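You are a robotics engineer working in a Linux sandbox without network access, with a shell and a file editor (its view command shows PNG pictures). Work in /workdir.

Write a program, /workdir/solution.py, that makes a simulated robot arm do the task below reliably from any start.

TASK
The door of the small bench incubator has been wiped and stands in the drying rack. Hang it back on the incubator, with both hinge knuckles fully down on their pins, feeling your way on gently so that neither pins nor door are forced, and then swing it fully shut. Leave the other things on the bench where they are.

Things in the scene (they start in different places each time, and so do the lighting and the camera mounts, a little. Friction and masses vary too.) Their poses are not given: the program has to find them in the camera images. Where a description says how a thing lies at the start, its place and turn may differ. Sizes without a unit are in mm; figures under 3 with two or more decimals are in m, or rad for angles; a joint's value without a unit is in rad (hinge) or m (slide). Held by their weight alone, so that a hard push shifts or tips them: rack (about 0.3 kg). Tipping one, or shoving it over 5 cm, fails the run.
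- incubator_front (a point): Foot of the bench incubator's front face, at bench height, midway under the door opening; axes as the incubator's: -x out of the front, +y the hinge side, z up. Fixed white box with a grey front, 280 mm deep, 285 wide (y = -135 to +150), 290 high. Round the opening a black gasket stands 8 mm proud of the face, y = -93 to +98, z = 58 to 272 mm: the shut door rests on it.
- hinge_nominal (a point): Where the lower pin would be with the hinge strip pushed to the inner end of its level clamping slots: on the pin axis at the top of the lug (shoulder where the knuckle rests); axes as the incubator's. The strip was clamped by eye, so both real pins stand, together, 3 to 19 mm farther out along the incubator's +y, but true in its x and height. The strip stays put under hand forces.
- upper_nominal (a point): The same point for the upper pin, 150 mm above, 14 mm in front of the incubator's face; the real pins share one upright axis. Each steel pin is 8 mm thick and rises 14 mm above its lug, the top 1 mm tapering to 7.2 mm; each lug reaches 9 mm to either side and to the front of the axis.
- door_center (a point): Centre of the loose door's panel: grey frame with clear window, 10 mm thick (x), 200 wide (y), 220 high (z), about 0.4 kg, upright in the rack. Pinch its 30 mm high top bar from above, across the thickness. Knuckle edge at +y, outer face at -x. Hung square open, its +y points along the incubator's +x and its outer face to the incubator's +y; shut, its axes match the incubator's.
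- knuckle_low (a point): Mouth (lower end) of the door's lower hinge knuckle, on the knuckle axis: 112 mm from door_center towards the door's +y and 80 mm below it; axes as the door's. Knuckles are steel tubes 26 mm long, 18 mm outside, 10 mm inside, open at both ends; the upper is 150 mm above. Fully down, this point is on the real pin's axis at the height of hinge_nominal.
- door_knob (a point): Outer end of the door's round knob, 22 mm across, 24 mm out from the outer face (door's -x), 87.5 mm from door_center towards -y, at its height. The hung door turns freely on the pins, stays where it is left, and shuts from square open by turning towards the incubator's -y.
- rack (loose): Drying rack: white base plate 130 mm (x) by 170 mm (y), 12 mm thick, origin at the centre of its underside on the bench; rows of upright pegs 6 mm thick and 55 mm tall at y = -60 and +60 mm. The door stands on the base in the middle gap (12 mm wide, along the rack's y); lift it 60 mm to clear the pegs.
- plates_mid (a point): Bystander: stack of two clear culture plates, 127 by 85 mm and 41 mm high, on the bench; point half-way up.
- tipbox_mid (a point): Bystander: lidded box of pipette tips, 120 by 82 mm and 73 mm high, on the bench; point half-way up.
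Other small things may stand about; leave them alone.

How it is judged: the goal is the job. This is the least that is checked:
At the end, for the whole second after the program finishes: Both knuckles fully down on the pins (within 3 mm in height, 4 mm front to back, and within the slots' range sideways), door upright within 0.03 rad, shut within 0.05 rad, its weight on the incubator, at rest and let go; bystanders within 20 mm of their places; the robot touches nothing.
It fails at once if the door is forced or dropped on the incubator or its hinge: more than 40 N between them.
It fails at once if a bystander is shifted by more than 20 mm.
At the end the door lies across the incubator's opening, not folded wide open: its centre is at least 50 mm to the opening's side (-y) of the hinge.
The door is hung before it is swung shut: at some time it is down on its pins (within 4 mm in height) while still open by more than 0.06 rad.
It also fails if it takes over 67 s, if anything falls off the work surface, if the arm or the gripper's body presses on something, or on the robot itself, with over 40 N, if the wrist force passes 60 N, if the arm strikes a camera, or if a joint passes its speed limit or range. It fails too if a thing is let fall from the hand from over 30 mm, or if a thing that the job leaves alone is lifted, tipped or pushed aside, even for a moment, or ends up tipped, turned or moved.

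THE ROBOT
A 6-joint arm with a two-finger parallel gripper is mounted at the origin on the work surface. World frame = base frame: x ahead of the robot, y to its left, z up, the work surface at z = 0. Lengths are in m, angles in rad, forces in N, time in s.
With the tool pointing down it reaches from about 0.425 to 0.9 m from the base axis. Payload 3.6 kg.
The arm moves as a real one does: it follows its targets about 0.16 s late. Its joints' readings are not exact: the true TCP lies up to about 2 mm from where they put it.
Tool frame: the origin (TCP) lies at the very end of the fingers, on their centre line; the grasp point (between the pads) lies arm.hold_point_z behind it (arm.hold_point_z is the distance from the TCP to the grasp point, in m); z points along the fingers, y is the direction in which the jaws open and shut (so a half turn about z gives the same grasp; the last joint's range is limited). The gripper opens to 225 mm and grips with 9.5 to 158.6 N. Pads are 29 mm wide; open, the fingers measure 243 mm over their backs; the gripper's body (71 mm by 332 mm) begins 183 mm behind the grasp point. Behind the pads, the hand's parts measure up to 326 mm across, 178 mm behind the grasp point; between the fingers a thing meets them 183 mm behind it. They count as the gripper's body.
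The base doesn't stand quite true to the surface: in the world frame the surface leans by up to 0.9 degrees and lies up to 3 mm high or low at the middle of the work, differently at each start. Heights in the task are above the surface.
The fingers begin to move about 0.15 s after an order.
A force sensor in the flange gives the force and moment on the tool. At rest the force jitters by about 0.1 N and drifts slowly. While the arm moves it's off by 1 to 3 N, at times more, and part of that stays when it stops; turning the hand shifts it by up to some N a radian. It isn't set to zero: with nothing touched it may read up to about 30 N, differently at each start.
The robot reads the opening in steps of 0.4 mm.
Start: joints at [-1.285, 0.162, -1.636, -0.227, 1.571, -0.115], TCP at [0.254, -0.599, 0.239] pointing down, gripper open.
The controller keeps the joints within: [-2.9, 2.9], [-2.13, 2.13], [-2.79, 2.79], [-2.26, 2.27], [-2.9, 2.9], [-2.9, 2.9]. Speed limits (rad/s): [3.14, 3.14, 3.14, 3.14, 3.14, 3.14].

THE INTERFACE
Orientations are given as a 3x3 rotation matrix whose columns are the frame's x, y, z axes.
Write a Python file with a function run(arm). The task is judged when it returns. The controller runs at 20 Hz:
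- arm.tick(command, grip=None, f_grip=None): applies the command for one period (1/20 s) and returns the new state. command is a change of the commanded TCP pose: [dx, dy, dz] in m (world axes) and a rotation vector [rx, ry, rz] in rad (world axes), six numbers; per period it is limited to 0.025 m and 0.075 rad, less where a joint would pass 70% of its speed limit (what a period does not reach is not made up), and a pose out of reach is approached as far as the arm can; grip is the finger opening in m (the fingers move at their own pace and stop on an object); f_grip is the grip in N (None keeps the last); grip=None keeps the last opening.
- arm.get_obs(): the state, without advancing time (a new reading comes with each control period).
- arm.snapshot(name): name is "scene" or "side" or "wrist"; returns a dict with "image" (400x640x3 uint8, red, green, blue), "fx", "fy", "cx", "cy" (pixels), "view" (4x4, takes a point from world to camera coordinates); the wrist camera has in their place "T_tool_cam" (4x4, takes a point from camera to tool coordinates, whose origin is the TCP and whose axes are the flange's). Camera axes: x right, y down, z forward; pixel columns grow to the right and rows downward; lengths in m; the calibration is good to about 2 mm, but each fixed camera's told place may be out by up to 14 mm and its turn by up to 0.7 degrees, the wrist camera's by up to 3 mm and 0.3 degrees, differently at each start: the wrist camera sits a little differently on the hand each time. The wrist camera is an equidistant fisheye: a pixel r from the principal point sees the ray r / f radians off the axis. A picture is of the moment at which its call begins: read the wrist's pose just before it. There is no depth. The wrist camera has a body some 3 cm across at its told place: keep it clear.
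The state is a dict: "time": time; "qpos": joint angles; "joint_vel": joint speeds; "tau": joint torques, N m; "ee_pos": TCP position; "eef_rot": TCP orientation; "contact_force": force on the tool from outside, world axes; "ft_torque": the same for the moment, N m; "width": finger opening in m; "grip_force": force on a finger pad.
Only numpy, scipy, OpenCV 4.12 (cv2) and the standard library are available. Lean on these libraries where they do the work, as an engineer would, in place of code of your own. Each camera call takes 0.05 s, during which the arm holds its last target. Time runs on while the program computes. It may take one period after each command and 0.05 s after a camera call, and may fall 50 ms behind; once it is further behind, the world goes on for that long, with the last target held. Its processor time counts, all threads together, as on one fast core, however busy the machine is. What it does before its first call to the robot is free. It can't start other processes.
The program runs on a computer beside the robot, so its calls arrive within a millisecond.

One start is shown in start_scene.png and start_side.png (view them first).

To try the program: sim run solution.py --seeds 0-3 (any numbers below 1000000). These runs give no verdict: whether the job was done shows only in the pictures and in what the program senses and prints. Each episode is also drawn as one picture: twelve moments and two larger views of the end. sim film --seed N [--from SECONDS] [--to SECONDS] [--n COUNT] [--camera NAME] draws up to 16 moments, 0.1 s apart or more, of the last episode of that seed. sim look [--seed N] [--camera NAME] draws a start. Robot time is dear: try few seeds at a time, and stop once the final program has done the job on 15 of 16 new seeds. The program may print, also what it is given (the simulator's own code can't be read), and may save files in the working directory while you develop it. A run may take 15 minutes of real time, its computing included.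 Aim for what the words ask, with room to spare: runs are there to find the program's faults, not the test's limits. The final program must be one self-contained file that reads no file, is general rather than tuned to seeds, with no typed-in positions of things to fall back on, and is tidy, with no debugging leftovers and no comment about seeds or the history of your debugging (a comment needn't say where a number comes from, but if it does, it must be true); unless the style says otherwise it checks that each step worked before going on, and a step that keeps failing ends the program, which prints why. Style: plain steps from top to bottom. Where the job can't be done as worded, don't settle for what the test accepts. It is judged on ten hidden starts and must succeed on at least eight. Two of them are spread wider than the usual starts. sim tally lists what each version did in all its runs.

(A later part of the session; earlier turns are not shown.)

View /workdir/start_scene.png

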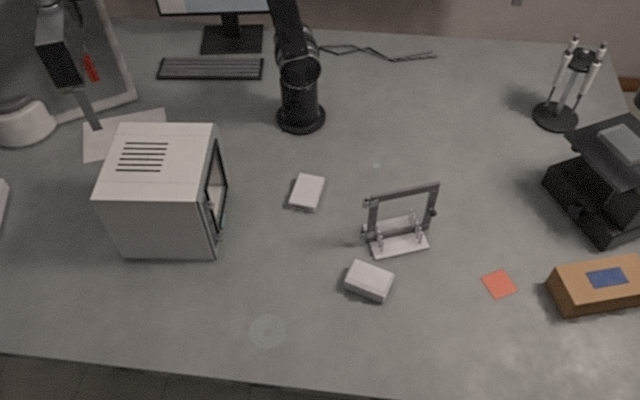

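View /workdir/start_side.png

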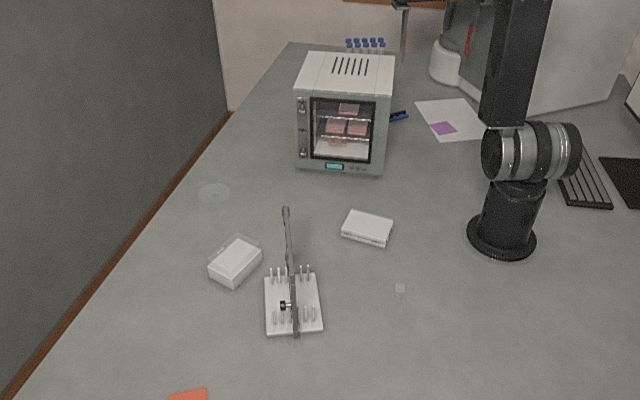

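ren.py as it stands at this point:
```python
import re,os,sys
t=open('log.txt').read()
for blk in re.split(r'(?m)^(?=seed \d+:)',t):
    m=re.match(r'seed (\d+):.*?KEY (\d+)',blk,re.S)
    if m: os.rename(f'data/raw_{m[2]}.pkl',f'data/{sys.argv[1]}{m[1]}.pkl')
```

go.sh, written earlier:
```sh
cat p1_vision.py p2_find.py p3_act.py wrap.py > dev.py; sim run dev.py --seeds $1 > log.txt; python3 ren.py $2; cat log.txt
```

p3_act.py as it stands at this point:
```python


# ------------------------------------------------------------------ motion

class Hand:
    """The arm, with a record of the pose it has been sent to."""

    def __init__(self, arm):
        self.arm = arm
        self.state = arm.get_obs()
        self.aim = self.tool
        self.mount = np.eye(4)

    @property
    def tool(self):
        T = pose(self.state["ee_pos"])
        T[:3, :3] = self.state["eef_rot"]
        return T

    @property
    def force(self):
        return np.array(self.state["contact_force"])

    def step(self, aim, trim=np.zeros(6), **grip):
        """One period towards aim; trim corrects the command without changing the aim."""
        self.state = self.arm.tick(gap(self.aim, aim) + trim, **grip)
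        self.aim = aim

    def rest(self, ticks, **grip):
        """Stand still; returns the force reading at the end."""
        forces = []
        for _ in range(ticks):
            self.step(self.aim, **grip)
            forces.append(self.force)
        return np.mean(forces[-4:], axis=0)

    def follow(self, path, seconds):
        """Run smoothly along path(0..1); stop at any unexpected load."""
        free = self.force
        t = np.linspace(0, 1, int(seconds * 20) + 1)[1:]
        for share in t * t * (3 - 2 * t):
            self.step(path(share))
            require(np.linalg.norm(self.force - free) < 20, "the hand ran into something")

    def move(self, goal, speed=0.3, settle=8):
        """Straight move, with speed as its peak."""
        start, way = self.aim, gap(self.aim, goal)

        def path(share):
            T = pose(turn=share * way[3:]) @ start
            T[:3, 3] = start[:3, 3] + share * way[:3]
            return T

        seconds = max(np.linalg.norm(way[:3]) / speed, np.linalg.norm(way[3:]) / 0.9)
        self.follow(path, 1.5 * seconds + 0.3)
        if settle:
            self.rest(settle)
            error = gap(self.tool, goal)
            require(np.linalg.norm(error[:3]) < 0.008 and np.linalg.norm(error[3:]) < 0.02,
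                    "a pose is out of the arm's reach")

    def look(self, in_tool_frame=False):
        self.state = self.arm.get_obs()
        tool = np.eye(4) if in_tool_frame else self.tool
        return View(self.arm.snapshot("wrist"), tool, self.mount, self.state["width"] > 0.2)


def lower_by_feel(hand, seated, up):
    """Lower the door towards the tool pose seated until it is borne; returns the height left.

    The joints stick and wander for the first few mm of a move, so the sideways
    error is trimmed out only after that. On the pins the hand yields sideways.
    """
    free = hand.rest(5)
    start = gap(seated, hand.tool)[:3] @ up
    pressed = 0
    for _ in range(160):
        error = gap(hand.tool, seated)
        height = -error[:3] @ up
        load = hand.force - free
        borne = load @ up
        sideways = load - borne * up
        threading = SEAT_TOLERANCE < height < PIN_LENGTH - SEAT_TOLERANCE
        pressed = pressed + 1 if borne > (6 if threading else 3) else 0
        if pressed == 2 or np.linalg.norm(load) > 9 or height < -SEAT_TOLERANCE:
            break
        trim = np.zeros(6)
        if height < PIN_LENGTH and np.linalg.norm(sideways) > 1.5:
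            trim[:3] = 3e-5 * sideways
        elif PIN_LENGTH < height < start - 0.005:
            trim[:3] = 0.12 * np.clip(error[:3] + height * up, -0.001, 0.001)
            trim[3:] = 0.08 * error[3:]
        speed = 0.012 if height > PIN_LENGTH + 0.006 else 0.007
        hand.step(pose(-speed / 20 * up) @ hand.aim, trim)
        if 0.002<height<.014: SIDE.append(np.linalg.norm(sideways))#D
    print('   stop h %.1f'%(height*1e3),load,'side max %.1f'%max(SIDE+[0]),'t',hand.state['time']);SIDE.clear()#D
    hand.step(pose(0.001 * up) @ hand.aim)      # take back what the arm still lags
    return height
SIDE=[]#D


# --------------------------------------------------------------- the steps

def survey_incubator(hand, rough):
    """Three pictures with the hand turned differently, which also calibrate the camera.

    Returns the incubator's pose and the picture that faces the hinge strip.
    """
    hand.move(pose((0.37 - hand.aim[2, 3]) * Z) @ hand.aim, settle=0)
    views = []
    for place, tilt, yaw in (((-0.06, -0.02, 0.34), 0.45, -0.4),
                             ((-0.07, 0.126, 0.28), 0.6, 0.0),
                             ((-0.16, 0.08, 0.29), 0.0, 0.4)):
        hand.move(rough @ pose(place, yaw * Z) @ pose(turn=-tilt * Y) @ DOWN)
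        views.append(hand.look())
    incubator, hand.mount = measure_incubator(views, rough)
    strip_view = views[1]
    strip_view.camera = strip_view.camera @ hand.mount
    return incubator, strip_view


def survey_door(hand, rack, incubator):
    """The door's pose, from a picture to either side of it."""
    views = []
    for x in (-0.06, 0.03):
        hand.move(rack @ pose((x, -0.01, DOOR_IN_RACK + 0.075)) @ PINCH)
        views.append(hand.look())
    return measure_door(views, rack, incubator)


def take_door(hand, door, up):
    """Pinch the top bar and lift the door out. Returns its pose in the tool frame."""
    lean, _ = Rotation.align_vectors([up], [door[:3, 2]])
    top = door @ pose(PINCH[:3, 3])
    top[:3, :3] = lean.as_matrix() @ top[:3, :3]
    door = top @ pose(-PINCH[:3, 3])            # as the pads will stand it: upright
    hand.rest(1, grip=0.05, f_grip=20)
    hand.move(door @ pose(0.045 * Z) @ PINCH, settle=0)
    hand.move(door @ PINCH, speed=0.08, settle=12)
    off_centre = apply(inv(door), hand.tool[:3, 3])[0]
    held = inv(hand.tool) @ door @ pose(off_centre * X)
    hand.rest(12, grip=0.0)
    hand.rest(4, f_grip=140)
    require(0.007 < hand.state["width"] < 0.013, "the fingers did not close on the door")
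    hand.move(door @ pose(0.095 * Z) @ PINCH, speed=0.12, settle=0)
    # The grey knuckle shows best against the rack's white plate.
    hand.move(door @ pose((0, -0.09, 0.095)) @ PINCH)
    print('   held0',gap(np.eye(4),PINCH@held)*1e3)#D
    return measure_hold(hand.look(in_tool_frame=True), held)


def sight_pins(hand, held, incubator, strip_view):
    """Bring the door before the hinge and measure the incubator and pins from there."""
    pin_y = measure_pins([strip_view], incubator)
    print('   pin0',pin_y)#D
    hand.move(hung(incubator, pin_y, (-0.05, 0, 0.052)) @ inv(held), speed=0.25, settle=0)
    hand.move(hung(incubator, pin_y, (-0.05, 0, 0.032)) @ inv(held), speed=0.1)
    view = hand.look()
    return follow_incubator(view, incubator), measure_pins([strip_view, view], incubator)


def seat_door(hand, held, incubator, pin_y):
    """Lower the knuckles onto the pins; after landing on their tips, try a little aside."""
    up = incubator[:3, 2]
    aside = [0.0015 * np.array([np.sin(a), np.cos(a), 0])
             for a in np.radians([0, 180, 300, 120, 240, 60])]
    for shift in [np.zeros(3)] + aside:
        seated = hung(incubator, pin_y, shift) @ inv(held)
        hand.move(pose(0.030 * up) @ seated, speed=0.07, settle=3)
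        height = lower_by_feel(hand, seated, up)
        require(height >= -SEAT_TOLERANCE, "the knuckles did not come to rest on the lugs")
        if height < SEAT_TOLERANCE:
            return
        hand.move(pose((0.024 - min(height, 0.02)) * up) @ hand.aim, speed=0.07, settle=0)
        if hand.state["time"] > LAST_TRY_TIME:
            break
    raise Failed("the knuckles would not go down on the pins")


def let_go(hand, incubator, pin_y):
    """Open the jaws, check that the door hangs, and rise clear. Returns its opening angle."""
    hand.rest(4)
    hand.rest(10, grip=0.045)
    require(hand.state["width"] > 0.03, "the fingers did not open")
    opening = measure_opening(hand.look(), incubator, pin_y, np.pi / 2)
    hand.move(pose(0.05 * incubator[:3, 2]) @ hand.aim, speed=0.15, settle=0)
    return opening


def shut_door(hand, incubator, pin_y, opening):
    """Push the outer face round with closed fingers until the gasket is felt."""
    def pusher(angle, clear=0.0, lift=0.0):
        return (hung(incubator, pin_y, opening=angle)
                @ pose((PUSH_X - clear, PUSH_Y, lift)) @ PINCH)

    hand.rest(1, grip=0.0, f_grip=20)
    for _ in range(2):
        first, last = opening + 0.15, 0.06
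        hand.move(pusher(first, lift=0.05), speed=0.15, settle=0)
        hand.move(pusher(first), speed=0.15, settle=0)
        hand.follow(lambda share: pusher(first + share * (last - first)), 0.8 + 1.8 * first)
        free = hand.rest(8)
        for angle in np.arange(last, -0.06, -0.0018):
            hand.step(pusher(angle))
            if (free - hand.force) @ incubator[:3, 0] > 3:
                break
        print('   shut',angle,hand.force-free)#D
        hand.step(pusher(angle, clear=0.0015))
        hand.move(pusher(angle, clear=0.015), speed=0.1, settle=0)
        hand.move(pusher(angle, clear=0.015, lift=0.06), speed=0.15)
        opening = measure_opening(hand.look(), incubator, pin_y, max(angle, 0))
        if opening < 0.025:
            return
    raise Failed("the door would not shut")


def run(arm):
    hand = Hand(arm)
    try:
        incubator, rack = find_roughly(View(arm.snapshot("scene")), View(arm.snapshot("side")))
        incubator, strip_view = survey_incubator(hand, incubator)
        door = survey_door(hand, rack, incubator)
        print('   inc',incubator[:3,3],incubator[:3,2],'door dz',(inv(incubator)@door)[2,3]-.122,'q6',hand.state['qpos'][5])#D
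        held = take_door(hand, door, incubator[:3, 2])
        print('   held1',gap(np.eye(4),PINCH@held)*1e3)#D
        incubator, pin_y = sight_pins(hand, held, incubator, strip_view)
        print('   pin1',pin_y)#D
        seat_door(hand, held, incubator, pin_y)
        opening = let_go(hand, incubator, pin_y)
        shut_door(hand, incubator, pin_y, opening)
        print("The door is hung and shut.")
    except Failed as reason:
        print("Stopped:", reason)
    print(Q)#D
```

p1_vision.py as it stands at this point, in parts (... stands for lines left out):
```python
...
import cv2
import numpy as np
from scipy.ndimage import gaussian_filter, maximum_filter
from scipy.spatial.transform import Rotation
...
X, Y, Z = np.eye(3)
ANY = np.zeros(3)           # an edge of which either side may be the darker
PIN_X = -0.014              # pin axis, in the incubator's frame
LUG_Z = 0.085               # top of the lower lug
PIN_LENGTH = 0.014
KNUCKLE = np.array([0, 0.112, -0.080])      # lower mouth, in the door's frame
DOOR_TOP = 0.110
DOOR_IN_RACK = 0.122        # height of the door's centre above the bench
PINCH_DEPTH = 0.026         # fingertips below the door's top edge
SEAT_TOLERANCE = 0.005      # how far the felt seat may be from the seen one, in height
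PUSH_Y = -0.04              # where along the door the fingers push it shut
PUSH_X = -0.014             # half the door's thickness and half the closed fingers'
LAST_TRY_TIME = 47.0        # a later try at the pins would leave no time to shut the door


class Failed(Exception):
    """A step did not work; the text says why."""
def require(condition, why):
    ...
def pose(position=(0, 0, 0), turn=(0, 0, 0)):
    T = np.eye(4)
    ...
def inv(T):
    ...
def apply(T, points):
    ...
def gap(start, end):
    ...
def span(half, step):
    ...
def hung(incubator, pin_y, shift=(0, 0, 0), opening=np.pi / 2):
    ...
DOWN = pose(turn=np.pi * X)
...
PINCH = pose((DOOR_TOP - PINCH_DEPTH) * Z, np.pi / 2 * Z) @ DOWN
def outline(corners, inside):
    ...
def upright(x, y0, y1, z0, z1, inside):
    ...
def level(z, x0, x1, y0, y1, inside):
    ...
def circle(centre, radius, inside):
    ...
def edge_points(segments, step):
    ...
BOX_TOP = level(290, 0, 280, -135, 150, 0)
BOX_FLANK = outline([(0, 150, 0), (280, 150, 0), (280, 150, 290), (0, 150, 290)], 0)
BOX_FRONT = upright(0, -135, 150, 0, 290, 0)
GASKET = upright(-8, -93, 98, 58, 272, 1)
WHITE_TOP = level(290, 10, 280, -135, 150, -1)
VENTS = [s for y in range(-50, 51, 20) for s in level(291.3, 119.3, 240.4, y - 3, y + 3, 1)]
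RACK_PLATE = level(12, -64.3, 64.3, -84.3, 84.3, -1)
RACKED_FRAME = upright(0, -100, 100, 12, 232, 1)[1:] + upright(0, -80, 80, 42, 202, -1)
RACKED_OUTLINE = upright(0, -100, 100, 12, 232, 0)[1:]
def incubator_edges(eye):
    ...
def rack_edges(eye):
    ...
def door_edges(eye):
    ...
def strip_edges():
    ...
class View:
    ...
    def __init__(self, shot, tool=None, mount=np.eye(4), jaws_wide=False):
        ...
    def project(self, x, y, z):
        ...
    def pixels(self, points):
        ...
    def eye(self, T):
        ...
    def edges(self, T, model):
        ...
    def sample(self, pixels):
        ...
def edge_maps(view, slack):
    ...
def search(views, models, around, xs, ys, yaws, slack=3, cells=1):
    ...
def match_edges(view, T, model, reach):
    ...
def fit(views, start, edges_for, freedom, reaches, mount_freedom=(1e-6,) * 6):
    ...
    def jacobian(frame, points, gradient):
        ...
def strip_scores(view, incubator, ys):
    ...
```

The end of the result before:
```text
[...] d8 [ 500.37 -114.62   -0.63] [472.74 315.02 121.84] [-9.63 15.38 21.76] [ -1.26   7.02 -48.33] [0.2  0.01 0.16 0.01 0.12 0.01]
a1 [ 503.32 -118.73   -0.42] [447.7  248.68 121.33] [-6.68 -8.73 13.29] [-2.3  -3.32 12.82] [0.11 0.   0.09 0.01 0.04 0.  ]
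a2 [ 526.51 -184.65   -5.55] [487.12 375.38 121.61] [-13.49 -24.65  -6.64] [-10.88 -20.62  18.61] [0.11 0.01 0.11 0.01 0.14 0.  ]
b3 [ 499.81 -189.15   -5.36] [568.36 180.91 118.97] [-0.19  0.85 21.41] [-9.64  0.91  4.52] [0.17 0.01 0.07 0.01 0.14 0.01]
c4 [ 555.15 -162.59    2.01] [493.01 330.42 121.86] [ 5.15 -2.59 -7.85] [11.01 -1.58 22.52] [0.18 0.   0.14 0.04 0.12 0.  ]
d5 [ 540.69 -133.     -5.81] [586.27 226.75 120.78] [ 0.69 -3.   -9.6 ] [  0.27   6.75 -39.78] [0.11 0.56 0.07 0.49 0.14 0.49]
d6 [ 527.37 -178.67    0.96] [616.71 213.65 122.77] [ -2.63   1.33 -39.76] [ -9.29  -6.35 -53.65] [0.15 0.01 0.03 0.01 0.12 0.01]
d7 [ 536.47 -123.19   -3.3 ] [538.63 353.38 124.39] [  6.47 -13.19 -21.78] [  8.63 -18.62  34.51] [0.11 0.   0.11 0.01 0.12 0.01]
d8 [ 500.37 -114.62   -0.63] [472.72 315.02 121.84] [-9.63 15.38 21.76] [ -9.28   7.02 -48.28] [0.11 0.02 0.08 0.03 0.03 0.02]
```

```bash
cd /workdir; i=0; for inj in "pose((0,0.0024,0))" "pose((-0.0018,-0.0016,0))" "pose((0,0,.16),(0.012,0,0))@pose((0,0,-.16))"; do i=$((i+1)); (cat p1_vision.py p2_find.py; sed "s/^        seat_door(hand, held, incubator, pin_y)/        seat_door(hand, held, incubator@$inj, pin_y)/" p3_act.py; cat wrap.py) > inj.py; sim run inj.py --seeds $((8+i)) > log.txt; python3 ren.py e; cat log.txt; done
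```

```text
seed 9: ran (47.96 s, 1.21 s of it while the program computed)
  peaks (forces smoothed over 0.04 s; joint_speed as a share of its limit): {'wrist_N': 12.96, 'joint_speed': 0.35}
  printed:
       inc [ 0.5229 -0.1849 -0.0004] [0.007  0.0079 0.9999] door dz -0.0005293034302987915 q6 2.363974475868612
       held0 [-0.0063 -0.2878 -0.5557 -0.8649  0.0749 -0.0041]
       held1 [ 0.7021  0.052  -0.5231 -0.8649  0.0748 -0.3763]
       pin0 0.12180000000000048
       pin1 0.12190000000000048
       stop h 12.0 [-0.4395  0.8798  4.6603] side max 0.8 t 26.4583
       stop h 12.0 [-1.0099  0.6158  5.0923] side max 1.1 t 29.9083
       stop h -2.0 [-1.461   0.8541  5.4409] side max 1.8 t 35.3583
       opening 0.8961038961038961 [-1.4669 -0.0959] 1.5844428456483797
       shut -0.010200000000000126 [-1.9043  7.0616  2.7165]
       opening 0.7422680412371134 [ 0.3477 -1.5201] 0.007379766120781632
    The door is hung and shut.
    [0.39, 0.44, 0.97, 0.89, 0.77, 0.69, 0.98, 0.41, 0.95, 0.98, 0.95, 0.35, 0.79, 0.79]
    KEY 78364538
seed 9 drawn, picture: /workdir/pics/film_37_9.png
1 run
seed 10: ran (60.25 s, 1.15 s of it while the program computed)
  peaks (forces smoothed over 0.04 s; joint_speed as a share of its limit): {'wrist_N': 11.11, 'joint_speed': 0.36}
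  printed:
       inc [ 0.5537 -0.1927 -0.0019] [ 0.0076 -0.004   1.    ] door dz 0.0008135852867614396 q6 2.049675621827505
       held0 [-0.0011 -0.5131 -0.5617 -0.9662  0.0137  0.1211]
       held1 [-0.3778 -0.1099 -0.5341 -0.9662  0.0132 -0.9312]
       pin0 0.11850000000000038
       pin1 0.11860000000000039
       stop h 12.9 [ 0.0987 -1.1471  3.4015] side max 0.9 t 26.2
       stop h 13.0 [-0.7274 -0.1272  3.8282] side max 0.9 t 29.6
       stop h 13.5 [-0.4276  0.3723  4.3969] side max 0.6 t 32.8
       stop h 13.4 [-0.4463  1.0518  4.7655] side max 0.9 t 36.1
       stop h 13.2 [-0.8741 -0.0063  4.0221] side max 1.2 t 39.3
       stop h 13.3 [-0.4189  0.1818  5.8211] side max 0.6 t 42.55
       stop h -0.6 [-0.9273  0.354   5.6885] side max 1.0 t 47.8
       opening 0.7272727272727273 [-1.2487 -0.6154] 1.5806818411662735
       shut -0.0030000000000001137 [ 1.3256  4.6103 -0.1644]
       opening 0.8210526315789474 [ 0.1971 -1.7165] 0.0010896038554726322
    The door is hung and shut.
    [0.41, 0.46, 0.95, 0.9, 0.85, 0.68, 0.95, 0.5, 0.94, 0.95, 0.94, 0.48, 0.86, 0.81]
    KEY 75371848
seed 10 drawn, picture: /workdir/pics/film_38_10.png
1 run
seed 11: ran (43.3 s, 1.3 s of it while the program computed)
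  peaks (forces smoothed over 0.04 s; joint_speed as a share of its limit): {'wrist_N': 9.42, 'joint_speed': 0.38}
  printed:
       inc [ 0.524  -0.1646 -0.0023] [-0.0066  0.0083  0.9999] door dz 7.129131386475474e-05 q6 1.38344835410682
       held0 [ 0.0011 -0.1533 -0.5802 -0.996  -0.0133 -0.2069]
       held1 [ 0.3564 -0.1747 -0.5377 -0.996  -0.0138 -1.0942]
       pin0 0.11170000000000019
       pin1 0.11180000000000019
       stop h 10.6 [-1.1566 -0.6868  4.3064] side max 1.4 t 25.25
       stop h -2.6 [-1.1687  2.7219  5.9855] side max 1.0 t 30.8
       opening 0.8701298701298701 [-1.3277 -0.1979] 1.5866557692149275
       shut -0.0030000000000001137 [0.537  5.4224 0.9232]
       opening 0.7368421052631579 [ 0.457  -0.6955] -0.00190122783620693
    The door is hung and shut.
    [0.43, 0.45, 0.95, 0.93, 0.89, 0.58, 0.94, 0.57, 0.9, 0.94, 0.9, 0.55, 0.89, 0.76]
    KEY 75788282
seed 11 drawn, picture: /workdir/pics/film_39_11.png
1 run
```

```bash
cd /workdir; python3 - <<'E'
s=open('p1_vision.py').read()
s=s.replace("SEAT_TOLERANCE = 0.005      # how far the felt seat may be from the seen one, in height\n","SEAT_TOLERANCE = 0.005      # a stop below this height over the seen lugs is the seat\nOVERTRAVEL = 0.008          # how far below the seen lugs to feel for it\n")
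open('p1_vision.py','w').write(s)
s=open('p3_act.py').read()
s=s.replace("height < -SEAT_TOLERANCE","height < -OVERTRAVEL").replace("height >= -SEAT_TOLERANCE","height >= -OVERTRAVEL")
s=s.replace("        if opening < 0.025:\n            return\n","        if opening < 0.025:\n            return opening\n").replace("        shut_door(hand, incubator, pin_y, opening)\n        print(\"The door is hung and shut.\")","        opening = shut_door(hand, incubator, pin_y, opening)\n        print(f\"The door is hung, and shut to {opening:.3f} rad.\")")
s=s.replace('until the gasket is felt."""','until the gasket is felt.\n\n    Returns the opening angle that the camera sees afterwards.\n    """')
open('p3_act.py','w').write(s)
E
cat p1_vision.py p2_find.py p3_act.py | grep -v '#D$' > solution.py; python3 -m pyflakes solution.py 2>&1 | head; awk 'length>100' solution.py; sed -n '/^def strip_scores/,$p' solution.py; sim run solution.py --seeds 100-107
```

```text
        for a, b, dark in upright(0, -93, 98, 58, 272, 1) + upright(0, -83.3, 88.3, 67.7, 262.3, -1):
def strip_scores(view, incubator, ys):
    """How well the hinge strip's edges fit one picture for each pin place in ys."""
    scores = []
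    for model in strip_edges():
        _, normal = view.edges(incubator @ pose(ys.mean() * Y), model)
        points = model[:, :3] + ys[:, None, None] * Y
        at = view.pixels(apply(incubator, points.reshape(-1, 3))).reshape(len(ys), -1, 2)
        bright, dark = view.sample(at + 0.6 * normal), view.sample(at - 0.6 * normal)
        contrast = ((bright - dark) / (bright + dark)).mean(axis=1)
        contrast = np.maximum(contrast, 0) if model[0, 6:].any() else abs(contrast)
        scores.append(contrast / (contrast + 0.2))
    return np.sqrt(np.multiply(scores[0::2], scores[1::2]))


def find_roughly(scene, side):
    """The incubator's and the rack's poses from the fixed cameras, to about 20 mm."""
    incubator, score = search(
        [scene, side],
        [edge_points(BOX_TOP + BOX_FLANK, 35), edge_points(BOX_TOP + BOX_FRONT + GASKET, 40)],
        np.eye(4), np.arange(0.3, 0.85, 0.01), np.arange(-0.5, 0.15, 0.01),
        span(0.9, 0.06) - np.pi / 2, cells=5)
    require(score > 0.2, "the fixed cameras do not show the incubator")
    rack, score = search(
        [scene, side],
        [edge_points(RACK_PLATE + RACKED_FRAME, 25), edge_points(RACK_PLATE + RACKED_OUTLINE, 20)],
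        np.eye(4), np.arange(0.25, 0.9, 0.008), np.arange(-0.1, 0.65, 0.008),
        span(1.2, 0.08) + np.pi, cells=5)
    require(score > 0.2, "the fixed cameras do not show the door in its rack")
    return incubator, rack


def measure_incubator(views, rough):
    """The incubator's pose, lean included, and the wrist camera's mount error."""
    start, _ = search(views, [incubator_edges(view.eye(rough))[::3] for view in views], rough,
                      span(0.048, 0.003), span(0.048, 0.003), span(0.12, 0.02), slack=5)
    incubator, mount, share = fit(views, start, incubator_edges, [0.005] * 3 + [0.01, 0.01, 0.02],
                                  [7, 6, 5, 4, 3, 3, 2, 2, 2, 2], [0.002] * 3 + [0.003] * 3)
    require(share > 0.6, "the incubator's edges do not fit the wrist pictures")
    return incubator, mount


def measure_door(views, rough, incubator):
    """The door's pose in the rack, which stands on the same bench as the incubator."""
    place = inv(incubator) @ rough
    rough = incubator @ pose(place[:3, 3] * [1, 1, 0], np.arctan2(place[1, 0], place[0, 0]) * Z)
    rack, _ = search(views, [rack_edges(None)] * len(views), rough,
                     span(0.048, 0.003), span(0.048, 0.003), span(0.175, 0.025))
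    rack, _, share = fit(views, rack, rack_edges, [0.005] * 3 + [0.001, 0.001, 0.03],
                         [4, 3, 3, 2, 2])
    require(share > 0.4, "the rack's edges do not fit the wrist pictures")
    door, _ = search(views, [door_edges(None)] * len(views), rack @ pose(DOOR_IN_RACK * Z),
                     span(0.009, 0.001), span(0.025, 0.001), span(0.02, 0.01), slack=1)
    door, _, share = fit(views, door, door_edges, [0.003, 0.003, 0.001, 0.0003, 0.01, 0.01],
                         [3, 2, 2, 1.5, 1.5])
    require(share > 0.4, "the door's edges do not fit the wrist pictures")
    return door


def measure_hold(view, expected):
    """The door's pose in the tool frame, from a picture placed in that frame."""
    door, _, share = fit([view], expected, door_edges, [0.001, 0.001, 0.0003, 1e-5, 1e-5, 0.002],
                         [2.5, 2, 1.5, 1.5])
    require(share > 0.4, "the door is not seen in the hand")
    return door


def follow_incubator(view, incubator):
    """The incubator as this picture places it, so that the arm's own error drops out."""
    incubator, _, share = fit([view], incubator, incubator_edges, [0.002] * 3 + [0.0003] * 3,
                              [3, 2, 2, 2])
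    require(share > 0.5, "the incubator is not where it was")
    return incubator


def measure_pins(views, incubator):
    """The pins' sideways place on the incubator, from pictures taken square to the strip."""
    ys = np.arange(0.105, 0.133, 0.0001)
    scores = sum(strip_scores(view, follow_incubator(view, incubator), ys).mean(axis=0)
                 for view in views) / len(views)
    require(scores.max() > 0.12, "the hinge strip is not seen")
    return ys[scores.argmax()]


def measure_opening(view, incubator, pin_y, expected):
    """The hung door's opening angle; fails unless its knuckle is seen on the pins."""
    incubator = follow_incubator(view, incubator)
    door, _, share = fit([view], hung(incubator, pin_y, opening=expected), door_edges,
                         [0.003, 0.003, 0.002, 0.002, 0.002, 0.02], [4, 3, 2, 1.5, 1.5])
    door = inv(incubator) @ door
    miss = apply(door, KNUCKLE)[:2] - (PIN_X, pin_y)
    require(share > 0.35 and np.linalg.norm(miss) < 0.005, "the door is not seen on its pins")
    return -np.arctan2(door[1, 0], door[0, 0])


# ------------------------------------------------------------------ motion

class Hand:
    """The arm, with a record of the pose it has been sent to."""

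    def __init__(self, arm):
        self.arm = arm
        self.state = arm.get_obs()
        self.aim = self.tool
        self.mount = np.eye(4)

    @property
    def tool(self):
        T = pose(self.state["ee_pos"])
        T[:3, :3] = self.state["eef_rot"]
        return T

    @property
    def force(self):
        return np.array(self.state["contact_force"])

    def step(self, aim, trim=np.zeros(6), **grip):
        """One period towards aim; trim corrects the command without changing the aim."""
        self.state = self.arm.tick(gap(self.aim, aim) + trim, **grip)
        self.aim = aim

    def rest(self, ticks, **grip):
        """Stand still; returns the force reading at the end."""
        forces = []
        for _ in range(ticks):
            self.step(self.aim, **grip)
            forces.append(self.force)
        return np.mean(forces[-4:], axis=0)

    def follow(self, path, seconds):
        """Run smoothly along path(0..1); stop at any unexpected load."""
        free = self.force
        t = np.linspace(0, 1, int(seconds * 20) + 1)[1:]
        for share in t * t * (3 - 2 * t):
            self.step(path(share))
            require(np.linalg.norm(self.force - free) < 20, "the hand ran into something")

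    def move(self, goal, speed=0.3, settle=8):
        """Straight move, with speed as its peak."""
        start, way = self.aim, gap(self.aim, goal)

        def path(share):
            T = pose(turn=share * way[3:]) @ start
            T[:3, 3] = start[:3, 3] + share * way[:3]
            return T

        seconds = max(np.linalg.norm(way[:3]) / speed, np.linalg.norm(way[3:]) / 0.9)
        self.follow(path, 1.5 * seconds + 0.3)
        if settle:
            self.rest(settle)
            error = gap(self.tool, goal)
            require(np.linalg.norm(error[:3]) < 0.008 and np.linalg.norm(error[3:]) < 0.02,
                    "a pose is out of the arm's reach")

    def look(self, in_tool_frame=False):
        self.state = self.arm.get_obs()
        tool = np.eye(4) if in_tool_frame else self.tool
        return View(self.arm.snapshot("wrist"), tool, self.mount, self.state["width"] > 0.2)


def lower_by_feel(hand, seated, up):
    """Lower the door towards the tool pose seated until it is borne; returns the height left.

    The joints stick and wander for the first few mm of a move, so the sideways
    error is trimmed out only after that. On the pins the hand yields sideways.
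    """
    free = hand.rest(5)
    start = gap(seated, hand.tool)[:3] @ up
    pressed = 0
    for _ in range(160):
        error = gap(hand.tool, seated)
        height = -error[:3] @ up
        load = hand.force - free
        borne = load @ up
        sideways = load - borne * up
        threading = SEAT_TOLERANCE < height < PIN_LENGTH - SEAT_TOLERANCE
        pressed = pressed + 1 if borne > (6 if threading else 3) else 0
        if pressed == 2 or np.linalg.norm(load) > 9 or height < -OVERTRAVEL:
            break
        trim = np.zeros(6)
        if height < PIN_LENGTH and np.linalg.norm(sideways) > 1.5:
            trim[:3] = 3e-5 * sideways
        elif PIN_LENGTH < height < start - 0.005:
            trim[:3] = 0.12 * np.clip(error[:3] + height * up, -0.001, 0.001)
            trim[3:] = 0.08 * error[3:]
        speed = 0.012 if height > PIN_LENGTH + 0.006 else 0.007
        hand.step(pose(-speed / 20 * up) @ hand.aim, trim)
    hand.step(pose(0.001 * up) @ hand.aim)      # take back what the arm still lags
    return height


# --------------------------------------------------------------- the steps

def survey_incubator(hand, rough):
    """Three pictures with the hand turned differently, which also calibrate the camera.

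    Returns the incubator's pose and the picture that faces the hinge strip.
    """
    hand.move(pose((0.37 - hand.aim[2, 3]) * Z) @ hand.aim, settle=0)
    views = []
    for place, tilt, yaw in (((-0.06, -0.02, 0.34), 0.45, -0.4),
                             ((-0.07, 0.126, 0.28), 0.6, 0.0),
                             ((-0.16, 0.08, 0.29), 0.0, 0.4)):
        hand.move(rough @ pose(place, yaw * Z) @ pose(turn=-tilt * Y) @ DOWN)
        views.append(hand.look())
    incubator, hand.mount = measure_incubator(views, rough)
    strip_view = views[1]
    strip_view.camera = strip_view.camera @ hand.mount
    return incubator, strip_view


def survey_door(hand, rack, incubator):
    """The door's pose, from a picture to either side of it."""
    views = []
    for x in (-0.06, 0.03):
        hand.move(rack @ pose((x, -0.01, DOOR_IN_RACK + 0.075)) @ PINCH)
        views.append(hand.look())
    return measure_door(views, rack, incubator)


def take_door(hand, door, up):
    """Pinch the top bar and lift the door out. Returns its pose in the tool frame."""
    lean, _ = Rotation.align_vectors([up], [door[:3, 2]])
    top = door @ pose(PINCH[:3, 3])
    top[:3, :3] = lean.as_matrix() @ top[:3, :3]
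    door = top @ pose(-PINCH[:3, 3])            # as the pads will stand it: upright
    hand.rest(1, grip=0.05, f_grip=20)
    hand.move(door @ pose(0.045 * Z) @ PINCH, settle=0)
    hand.move(door @ PINCH, speed=0.08, settle=12)
    off_centre = apply(inv(door), hand.tool[:3, 3])[0]
    held = inv(hand.tool) @ door @ pose(off_centre * X)
    hand.rest(12, grip=0.0)
    hand.rest(4, f_grip=140)
    require(0.007 < hand.state["width"] < 0.013, "the fingers did not close on the door")
    hand.move(door @ pose(0.095 * Z) @ PINCH, speed=0.12, settle=0)
    # The grey knuckle shows best against the rack's white plate.
    hand.move(door @ pose((0, -0.09, 0.095)) @ PINCH)
    return measure_hold(hand.look(in_tool_frame=True), held)


def sight_pins(hand, held, incubator, strip_view):
    """Bring the door before the hinge and measure the incubator and pins from there."""
    pin_y = measure_pins([strip_view], incubator)
    hand.move(hung(incubator, pin_y, (-0.05, 0, 0.052)) @ inv(held), speed=0.25, settle=0)
    hand.move(hung(incubator, pin_y, (-0.05, 0, 0.032)) @ inv(held), speed=0.1)
    view = hand.look()
    return follow_incubator(view, incubator), measure_pins([strip_view, view], incubator)


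def seat_door(hand, held, incubator, pin_y):
    """Lower the knuckles onto the pins; after landing on their tips, try a little aside."""
    up = incubator[:3, 2]
    aside = [0.0015 * np.array([np.sin(a), np.cos(a), 0])
             for a in np.radians([0, 180, 300, 120, 240, 60])]
    for shift in [np.zeros(3)] + aside:
        seated = hung(incubator, pin_y, shift) @ inv(held)
        hand.move(pose(0.030 * up) @ seated, speed=0.07, settle=3)
        height = lower_by_feel(hand, seated, up)
        require(height >= -OVERTRAVEL, "the knuckles did not come to rest on the lugs")
        if height < SEAT_TOLERANCE:
            return
        hand.move(pose((0.024 - min(height, 0.02)) * up) @ hand.aim, speed=0.07, settle=0)
        if hand.state["time"] > LAST_TRY_TIME:
            break
    raise Failed("the knuckles would not go down on the pins")


def let_go(hand, incubator, pin_y):
    """Open the jaws, check that the door hangs, and rise clear. Returns its opening angle."""
    hand.rest(4)
    hand.rest(10, grip=0.045)
    require(hand.state["width"] > 0.03, "the fingers did not open")
    opening = measure_opening(hand.look(), incubator, pin_y, np.pi / 2)
    hand.move(pose(0.05 * incubator[:3, 2]) @ hand.aim, speed=0.15, settle=0)
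    return opening


def shut_door(hand, incubator, pin_y, opening):
    """Push the outer face round with closed fingers until the gasket is felt.

    Returns the opening angle that the camera sees afterwards.
    """
    def pusher(angle, clear=0.0, lift=0.0):
        return (hung(incubator, pin_y, opening=angle)
                @ pose((PUSH_X - clear, PUSH_Y, lift)) @ PINCH)

    hand.rest(1, grip=0.0, f_grip=20)
    for _ in range(2):
        first, last = opening + 0.15, 0.06
        hand.move(pusher(first, lift=0.05), speed=0.15, settle=0)
        hand.move(pusher(first), speed=0.15, settle=0)
        hand.follow(lambda share: pusher(first + share * (last - first)), 0.8 + 1.8 * first)
        free = hand.rest(8)
        for angle in np.arange(last, -0.06, -0.0018):
            hand.step(pusher(angle))
            if (free - hand.force) @ incubator[:3, 0] > 3:
                break
        hand.step(pusher(angle, clear=0.0015))
        hand.move(pusher(angle, clear=0.015), speed=0.1, settle=0)
        hand.move(pusher(angle, clear=0.015, lift=0.06), speed=0.15)
        opening = measure_opening(hand.look(), incubator, pin_y, max(angle, 0))
        if opening < 0.025:
            return opening
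    raise Failed("the door would not shut")


def run(arm):
    hand = Hand(arm)
    try:
        incubator, rack = find_roughly(View(arm.snapshot("scene")), View(arm.snapshot("side")))
        incubator, strip_view = survey_incubator(hand, incubator)
        door = survey_door(hand, rack, incubator)
        held = take_door(hand, door, incubator[:3, 2])
        incubator, pin_y = sight_pins(hand, held, incubator, strip_view)
        seat_door(hand, held, incubator, pin_y)
        opening = let_go(hand, incubator, pin_y)
        opening = shut_door(hand, incubator, pin_y, opening)
        print(f"The door is hung, and shut to {opening:.3f} rad.")
    except Failed as reason:
        print("Stopped:", reason)
seed 100: ran (40.42 s, 1.12 s of it while the program computed)
  peaks (forces smoothed over 0.04 s; joint_speed as a share of its limit): {'wrist_N': 7.37, 'joint_speed': 0.37}
  printed:
    The door is hung, and shut to 0.005 rad.
seed 101: ran (40.78 s, 1.43 s of it while the program computed)
  peaks (forces smoothed over 0.04 s; joint_speed as a share of its limit): {'wrist_N': 7.89, 'joint_speed': 0.36}
  printed:
    The door is hung, and shut to -0.001 rad.
seed 102: ran (41.11 s, 1.36 s of it while the program computed)
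  peaks (forces smoothed over 0.04 s; joint_speed as a share of its limit): {'wrist_N': 10.2, 'joint_speed': 0.37}
  printed:
    The door is hung, and shut to 0.007 rad.
seed 103: ran (39.68 s, 1.38 s of it while the program computed)
  peaks (forces smoothed over 0.04 s; joint_speed as a share of its limit): {'wrist_N': 12.21, 'joint_speed': 0.35}
  printed:
    The door is hung, and shut to 0.007 rad.
seed 104: ran (39.31 s, 1.16 s of it while the program computed)
  peaks (forces smoothed over 0.04 s; joint_speed as a share of its limit): {'wrist_N': 7.66, 'joint_speed': 0.36}
  printed:
    The door is hung, and shut to 0.007 rad.
seed 105: ran (40.0 s, 1.3 s of it while the program computed)
  peaks (forces smoothed over 0.04 s; joint_speed as a share of its limit): {'wrist_N': 10.36, 'joint_speed': 0.37}
  printed:
    The door is hung, and shut to 0.003 rad.
seed 106: ran (41.62 s, 1.22 s of it while the program computed)
  peaks (forces smoothed over 0.04 s; joint_speed as a share of its limit): {'wrist_N': 9.64, 'joint_speed': 0.36}
  printed:
    The door is hung, and shut to 0.002 rad.
seed 107: ran (40.56 s, 1.11 s of it while the program computed)
  peaks (forces smoothed over 0.04 s; joint_speed as a share of its limit): {'wrist_N': 11.36, 'joint_speed': 0.35}
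  printed:
    The door is hung, and shut to 0.005 rad.
seed 100 drawn, picture: /workdir/pics/film_47_100.png
seed 101 drawn, picture: /workdir/pics/film_47_101.png
seed 102 drawn, picture: /workdir/pics/film_47_102.png
seed 103 drawn, picture: /workdir/pics/film_47_103.png
seed 104 drawn, picture: /workdir/pics/film_47_104.png
seed 105 drawn, picture: /workdir/pics/film_47_105.png
seed 106 drawn, picture: /workdir/pics/film_47_106.png
seed 107 drawn, picture: /workdir/pics/film_47_107.png
8 run
```

```bash
cd /workdir; sim run solution.py --seeds 108-115 | grep -v drawn; python3 - <<'E'
import cv2,numpy as np,glob
A=[];B=[]
for s in range(100,116):
    im=cv2.imread(sorted(glob.glob(f'pics/film_*_{s}.png'))[-1])
    A.append(cv2.resize(im[720:1080,740:1080],(425,450),interpolation=cv2.INTER_CUBIC))
    a=cv2.cvtColor(im[:225,:300],6);b=cv2.cvtColor(im[450:675,900:1200],6)
    B.append(cv2.resize(np.dstack([b,b,a])[60:210,20:260],None,fx=1.8,fy=1.8,interpolation=cv2.INTER_CUBIC))
for n,I in(('m1',A),('m2',B)): cv2.imwrite(n+'.png',np.vstack([np.hstack(I[4*k:4*k+4]) for k in range(4)]))
E
sim tally
```

View /workdir/m1.png

View /workdir/m2.png

```text
seed 108: ran (40.52 s, 1.17 s of it while the program computed)
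  peaks (forces smoothed over 0.04 s; joint_speed as a share of its limit): {'wrist_N': 7.99, 'joint_speed': 0.36}
  printed:
    The door is hung, and shut to 0.002 rad.
seed 109: ran (42.46 s, 1.36 s of it while the program computed)
  peaks (forces smoothed over 0.04 s; joint_speed as a share of its limit): {'wrist_N': 5.73, 'joint_speed': 0.37}
  printed:
    The door is hung, and shut to 0.001 rad.
seed 110: ran (40.35 s, 1.35 s of it while the program computed)
  peaks (forces smoothed over 0.04 s; joint_speed as a share of its limit): {'wrist_N': 8.79, 'joint_speed': 0.35}
  printed:
    The door is hung, and shut to 0.011 rad.
seed 111: ran (39.56 s, 1.36 s of it while the program computed)
  peaks (forces smoothed over 0.04 s; joint_speed as a share of its limit): {'wrist_N': 9.27, 'joint_speed': 0.37}
  printed:
    The door is hung, and shut to 0.005 rad.
seed 112: ran (39.74 s, 1.14 s of it while the program computed)
  peaks (forces smoothed over 0.04 s; joint_speed as a share of its limit): {'wrist_N': 6.15, 'joint_speed': 0.37}
  printed:
    The door is hung, and shut to -0.001 rad.
seed 113: ran (39.08 s, 1.23 s of it while the program computed)
  peaks (forces smoothed over 0.04 s; joint_speed as a share of its limit): {'wrist_N': 9.31, 'joint_speed': 0.37}
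  printed:
    The door is hung, and shut to 0.008 rad.
seed 114: ran (40.32 s, 1.17 s of it while the program computed)
  peaks (forces smoothed over 0.04 s; joint_speed as a share of its limit): {'wrist_N': 8.8, 'joint_speed': 0.36}
  printed:
    The door is hung, and shut to 0.001 rad.
seed 115: ran (41.14 s, 0.89 s of it while the program computed)
  peaks (forces smoothed over 0.04 s; joint_speed as a share of its limit): {'wrist_N': 9.71, 'joint_speed': 0.34}
  printed:
    The door is hung, and shut to 0.001 rad.
8 run
version 1, probe0.py: 2 runs, on seeds 0-1; peak wrist force 0 N, highest fall 0 mm, largest shift of a thing to be left alone 0 mm
version 2, probe0.py: 24 runs, on seeds 0-23; peak wrist force 0 N, highest fall 0 mm, largest shift of a thing to be left alone 0 mm
version 3, probe1.py: 1 runs, on seeds 0; peak wrist force 4 N, highest fall 0 mm, largest shift of a thing to be left alone 0 mm
version 4, probe2.py: 2 runs, on seeds 1-2; peak wrist force 6 N, highest fall 0 mm, largest shift of a thing to be left alone 3 mm
version 5, dev.py: 2 runs, on seeds 3-4; peak wrist force 9 N, highest fall 0 mm, largest shift of a thing to be left alone 2 mm
version 6, dev.py: 1 runs, on seeds 4; peak wrist force 17 N, highest fall 0 mm, largest shift of a thing to be left alone 2 mm
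version 7, dev.py: 4 runs, on seeds 5-8; peak wrist force 10 N, highest fall 0 mm, largest shift of a thing to be left alone 3 mm
version 8, inj.py: 1 runs, on seeds 9; peak wrist force 13 N, highest fall 0 mm, largest shift of a thing to be left alone 3 mm
version 9, inj.py: 1 runs, on seeds 10; peak wrist force 11 N, highest fall 0 mm, largest shift of a thing to be left alone 1 mm
version 10, inj.py: 1 runs, on seeds 11; peak wrist force 9 N, highest fall 0 mm, largest shift of a thing to be left alone 3 mm
version 11, solution.py as it stands: 16 runs, on seeds 100-115; peak wrist force 12 N, highest fall 0 mm, largest shift of a thing to be left alone 3 mm
```

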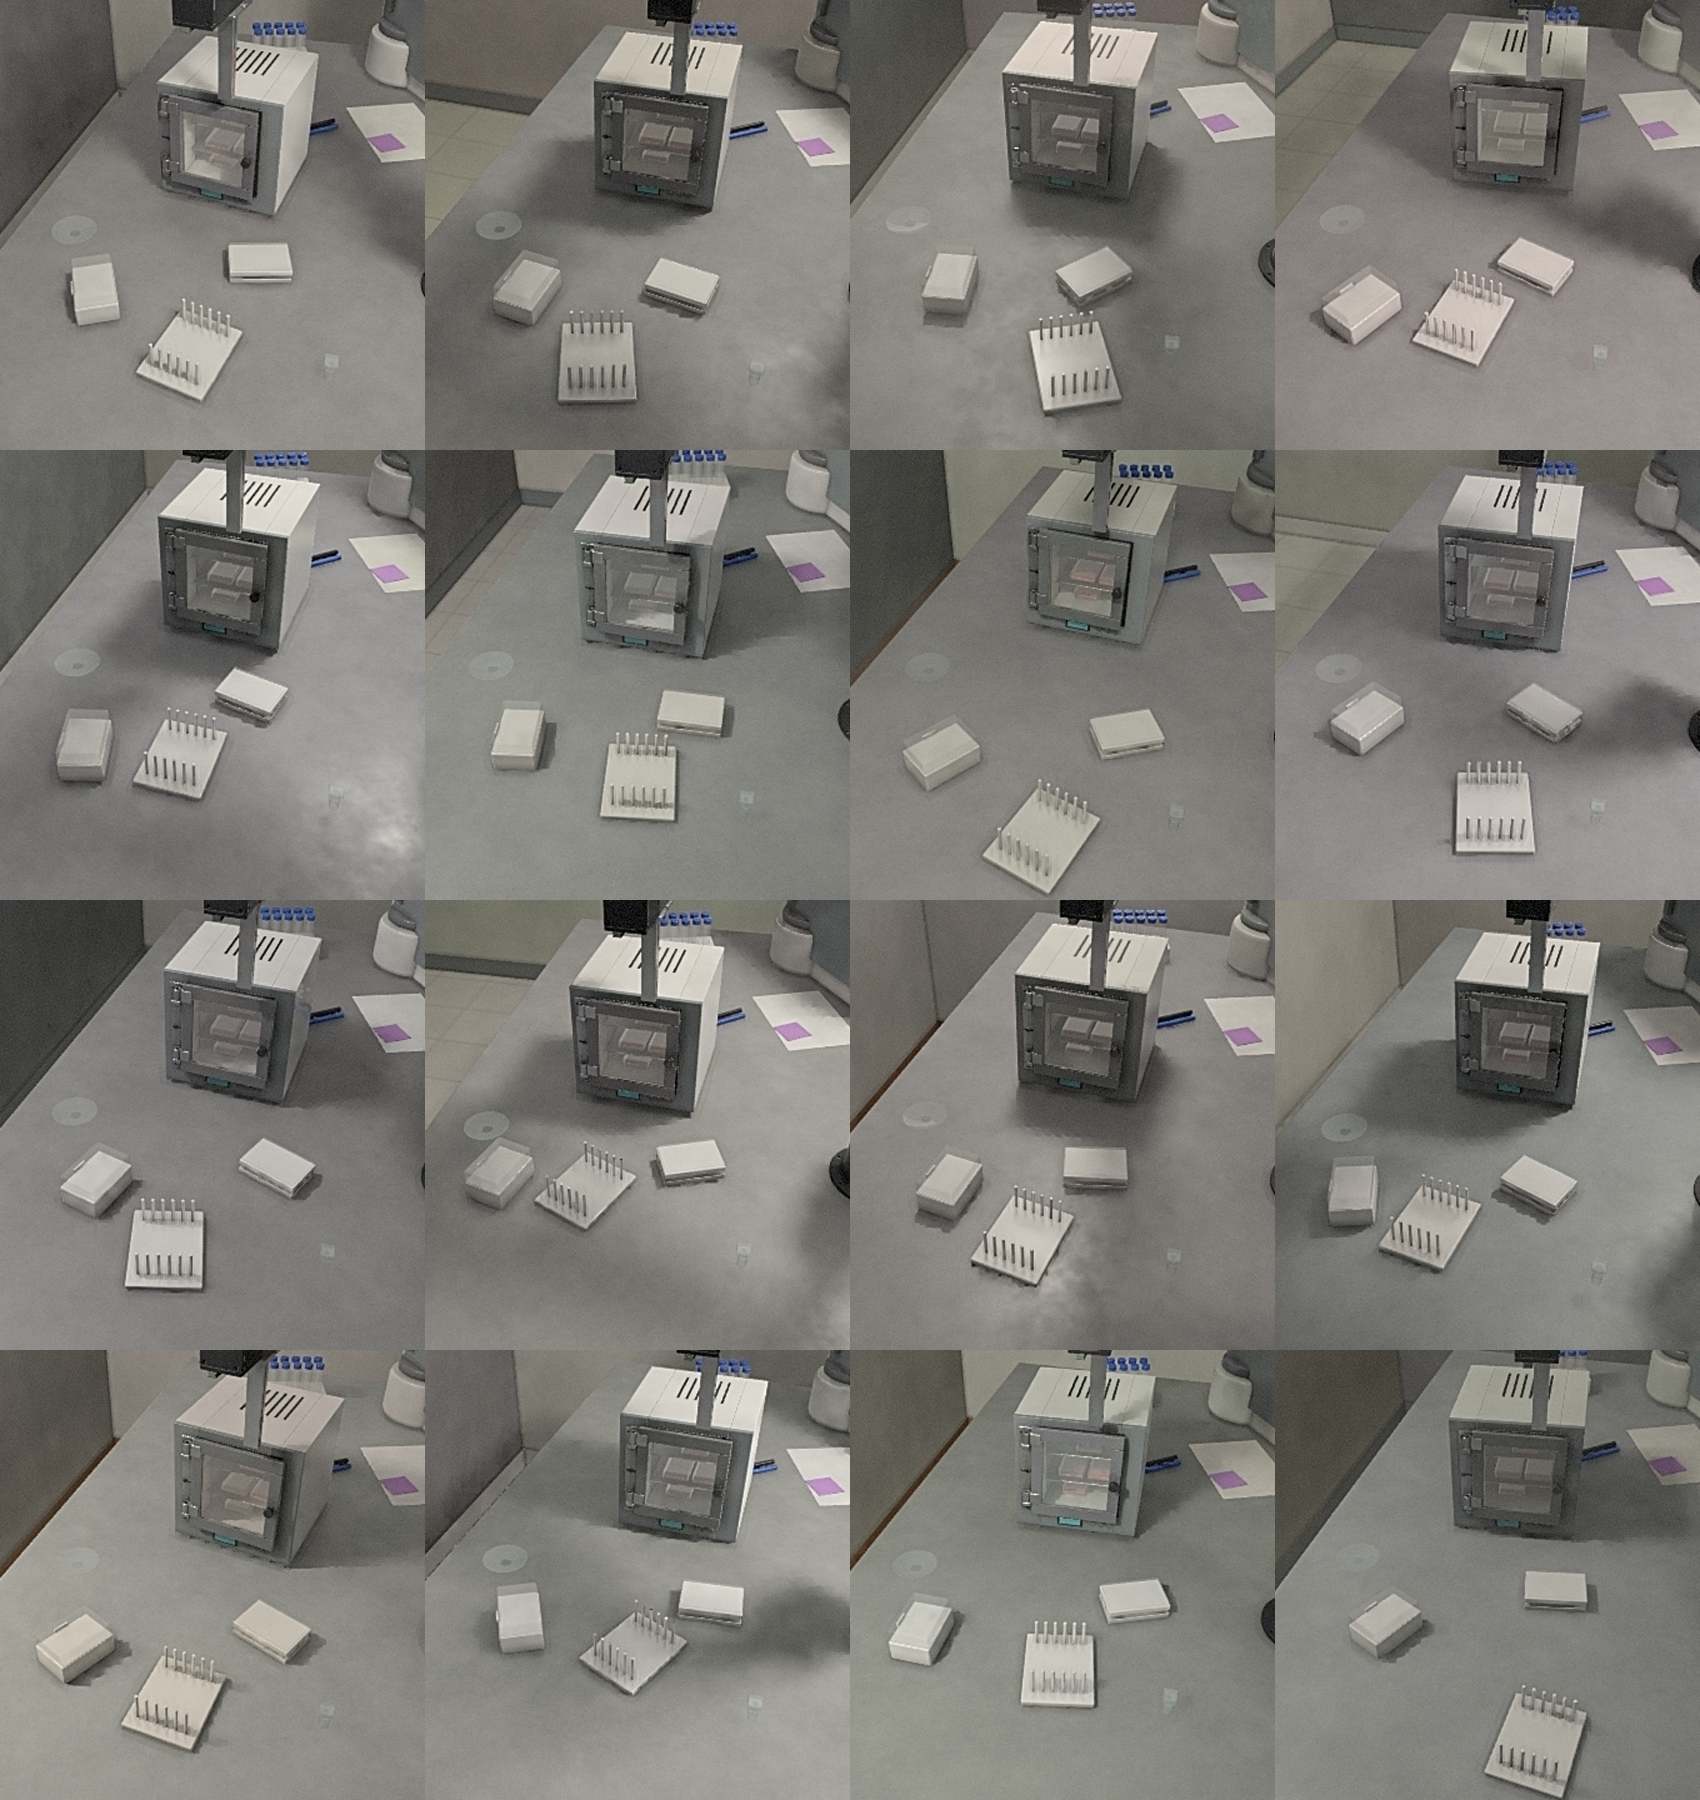

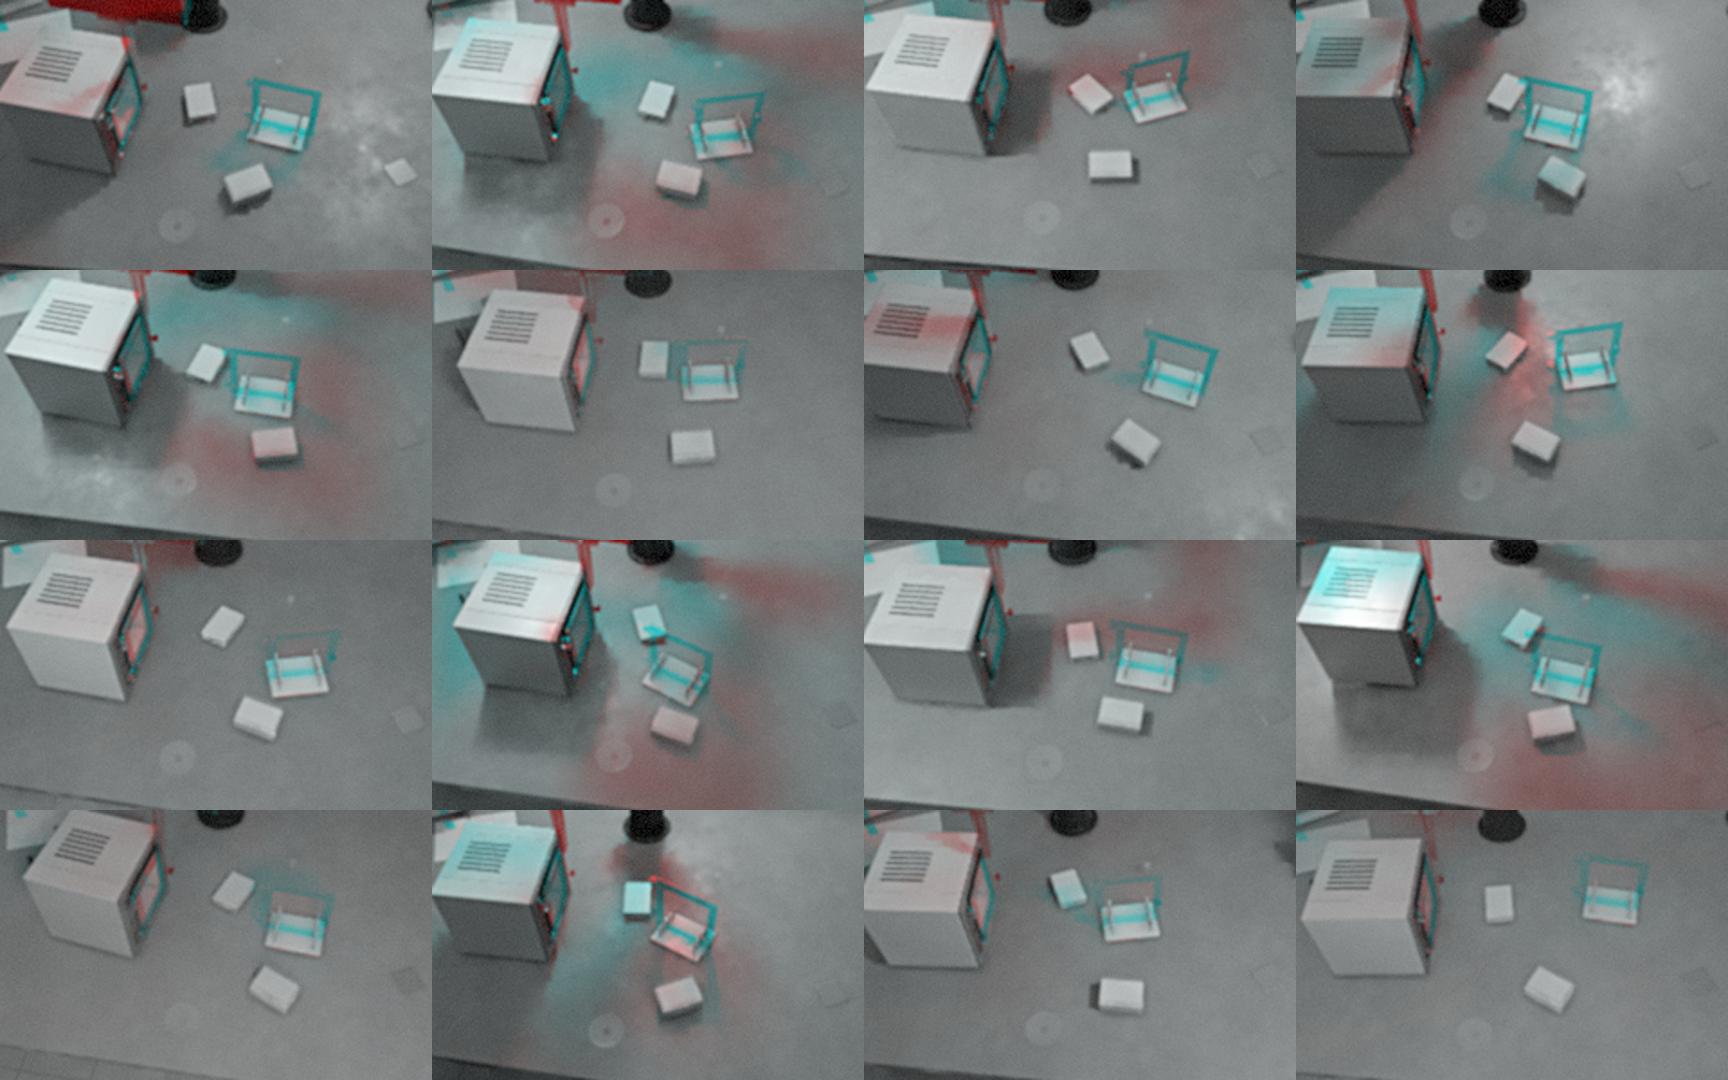

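```bash
cd /workdir; cat > t16.py <<'E'
exec(open('ana.py').read())
for n in 'd5 d6 d7 d8 e9 e10 e11'.split():
    d,V,inc,rack=load(n);D=measure_door(V[3:5],rack,inc)
    R,_=search(V[3:5],[rack_edges(0)]*2,D@pose(-.122*Z),span(.01,.002),span(.02,.002),[0.])
    R=fit(V[3:5],R,rack_edges,[.003,.003,.001,.001,.001,.02],[3,2,2,2])[0]
    R2,_,q=fit([V[5]],R,rack_edges,[.003,.003,.0003,.0003,.0003,.02],[4,3,2,2,2]);print(n,gap(R,R2)[[0,1,5]]*1e3,round(q,2))
E
python3 t16.py; grep -nE '#D|seed|open\(|pickle' solution.py; mkdir -p scratch; mv t*.py p[123]_*.py probe*.py dev.py inj.py vis.py fit.py mot.py coarse.* ana.py wrap.py ren.py go.sh log.txt m?.png data scratch/; ls
```

```text
d5 [-2.89 -0.35 -2.81] 0.95
d6 [-1.2   0.38 -6.46] 0.96
d7 [-1.28 -0.59 11.51] 0.97
d8 [-2.53 -0.13  2.34] 0.97
e9 [-2.24 -0.34  6.49] 0.96
e10 [-1.2   0.   -3.87] 0.97
e11 [-2.13 -0.95 -5.56] 0.98
pics
scratch
solution.py
start_scene.png
start_side.png
```

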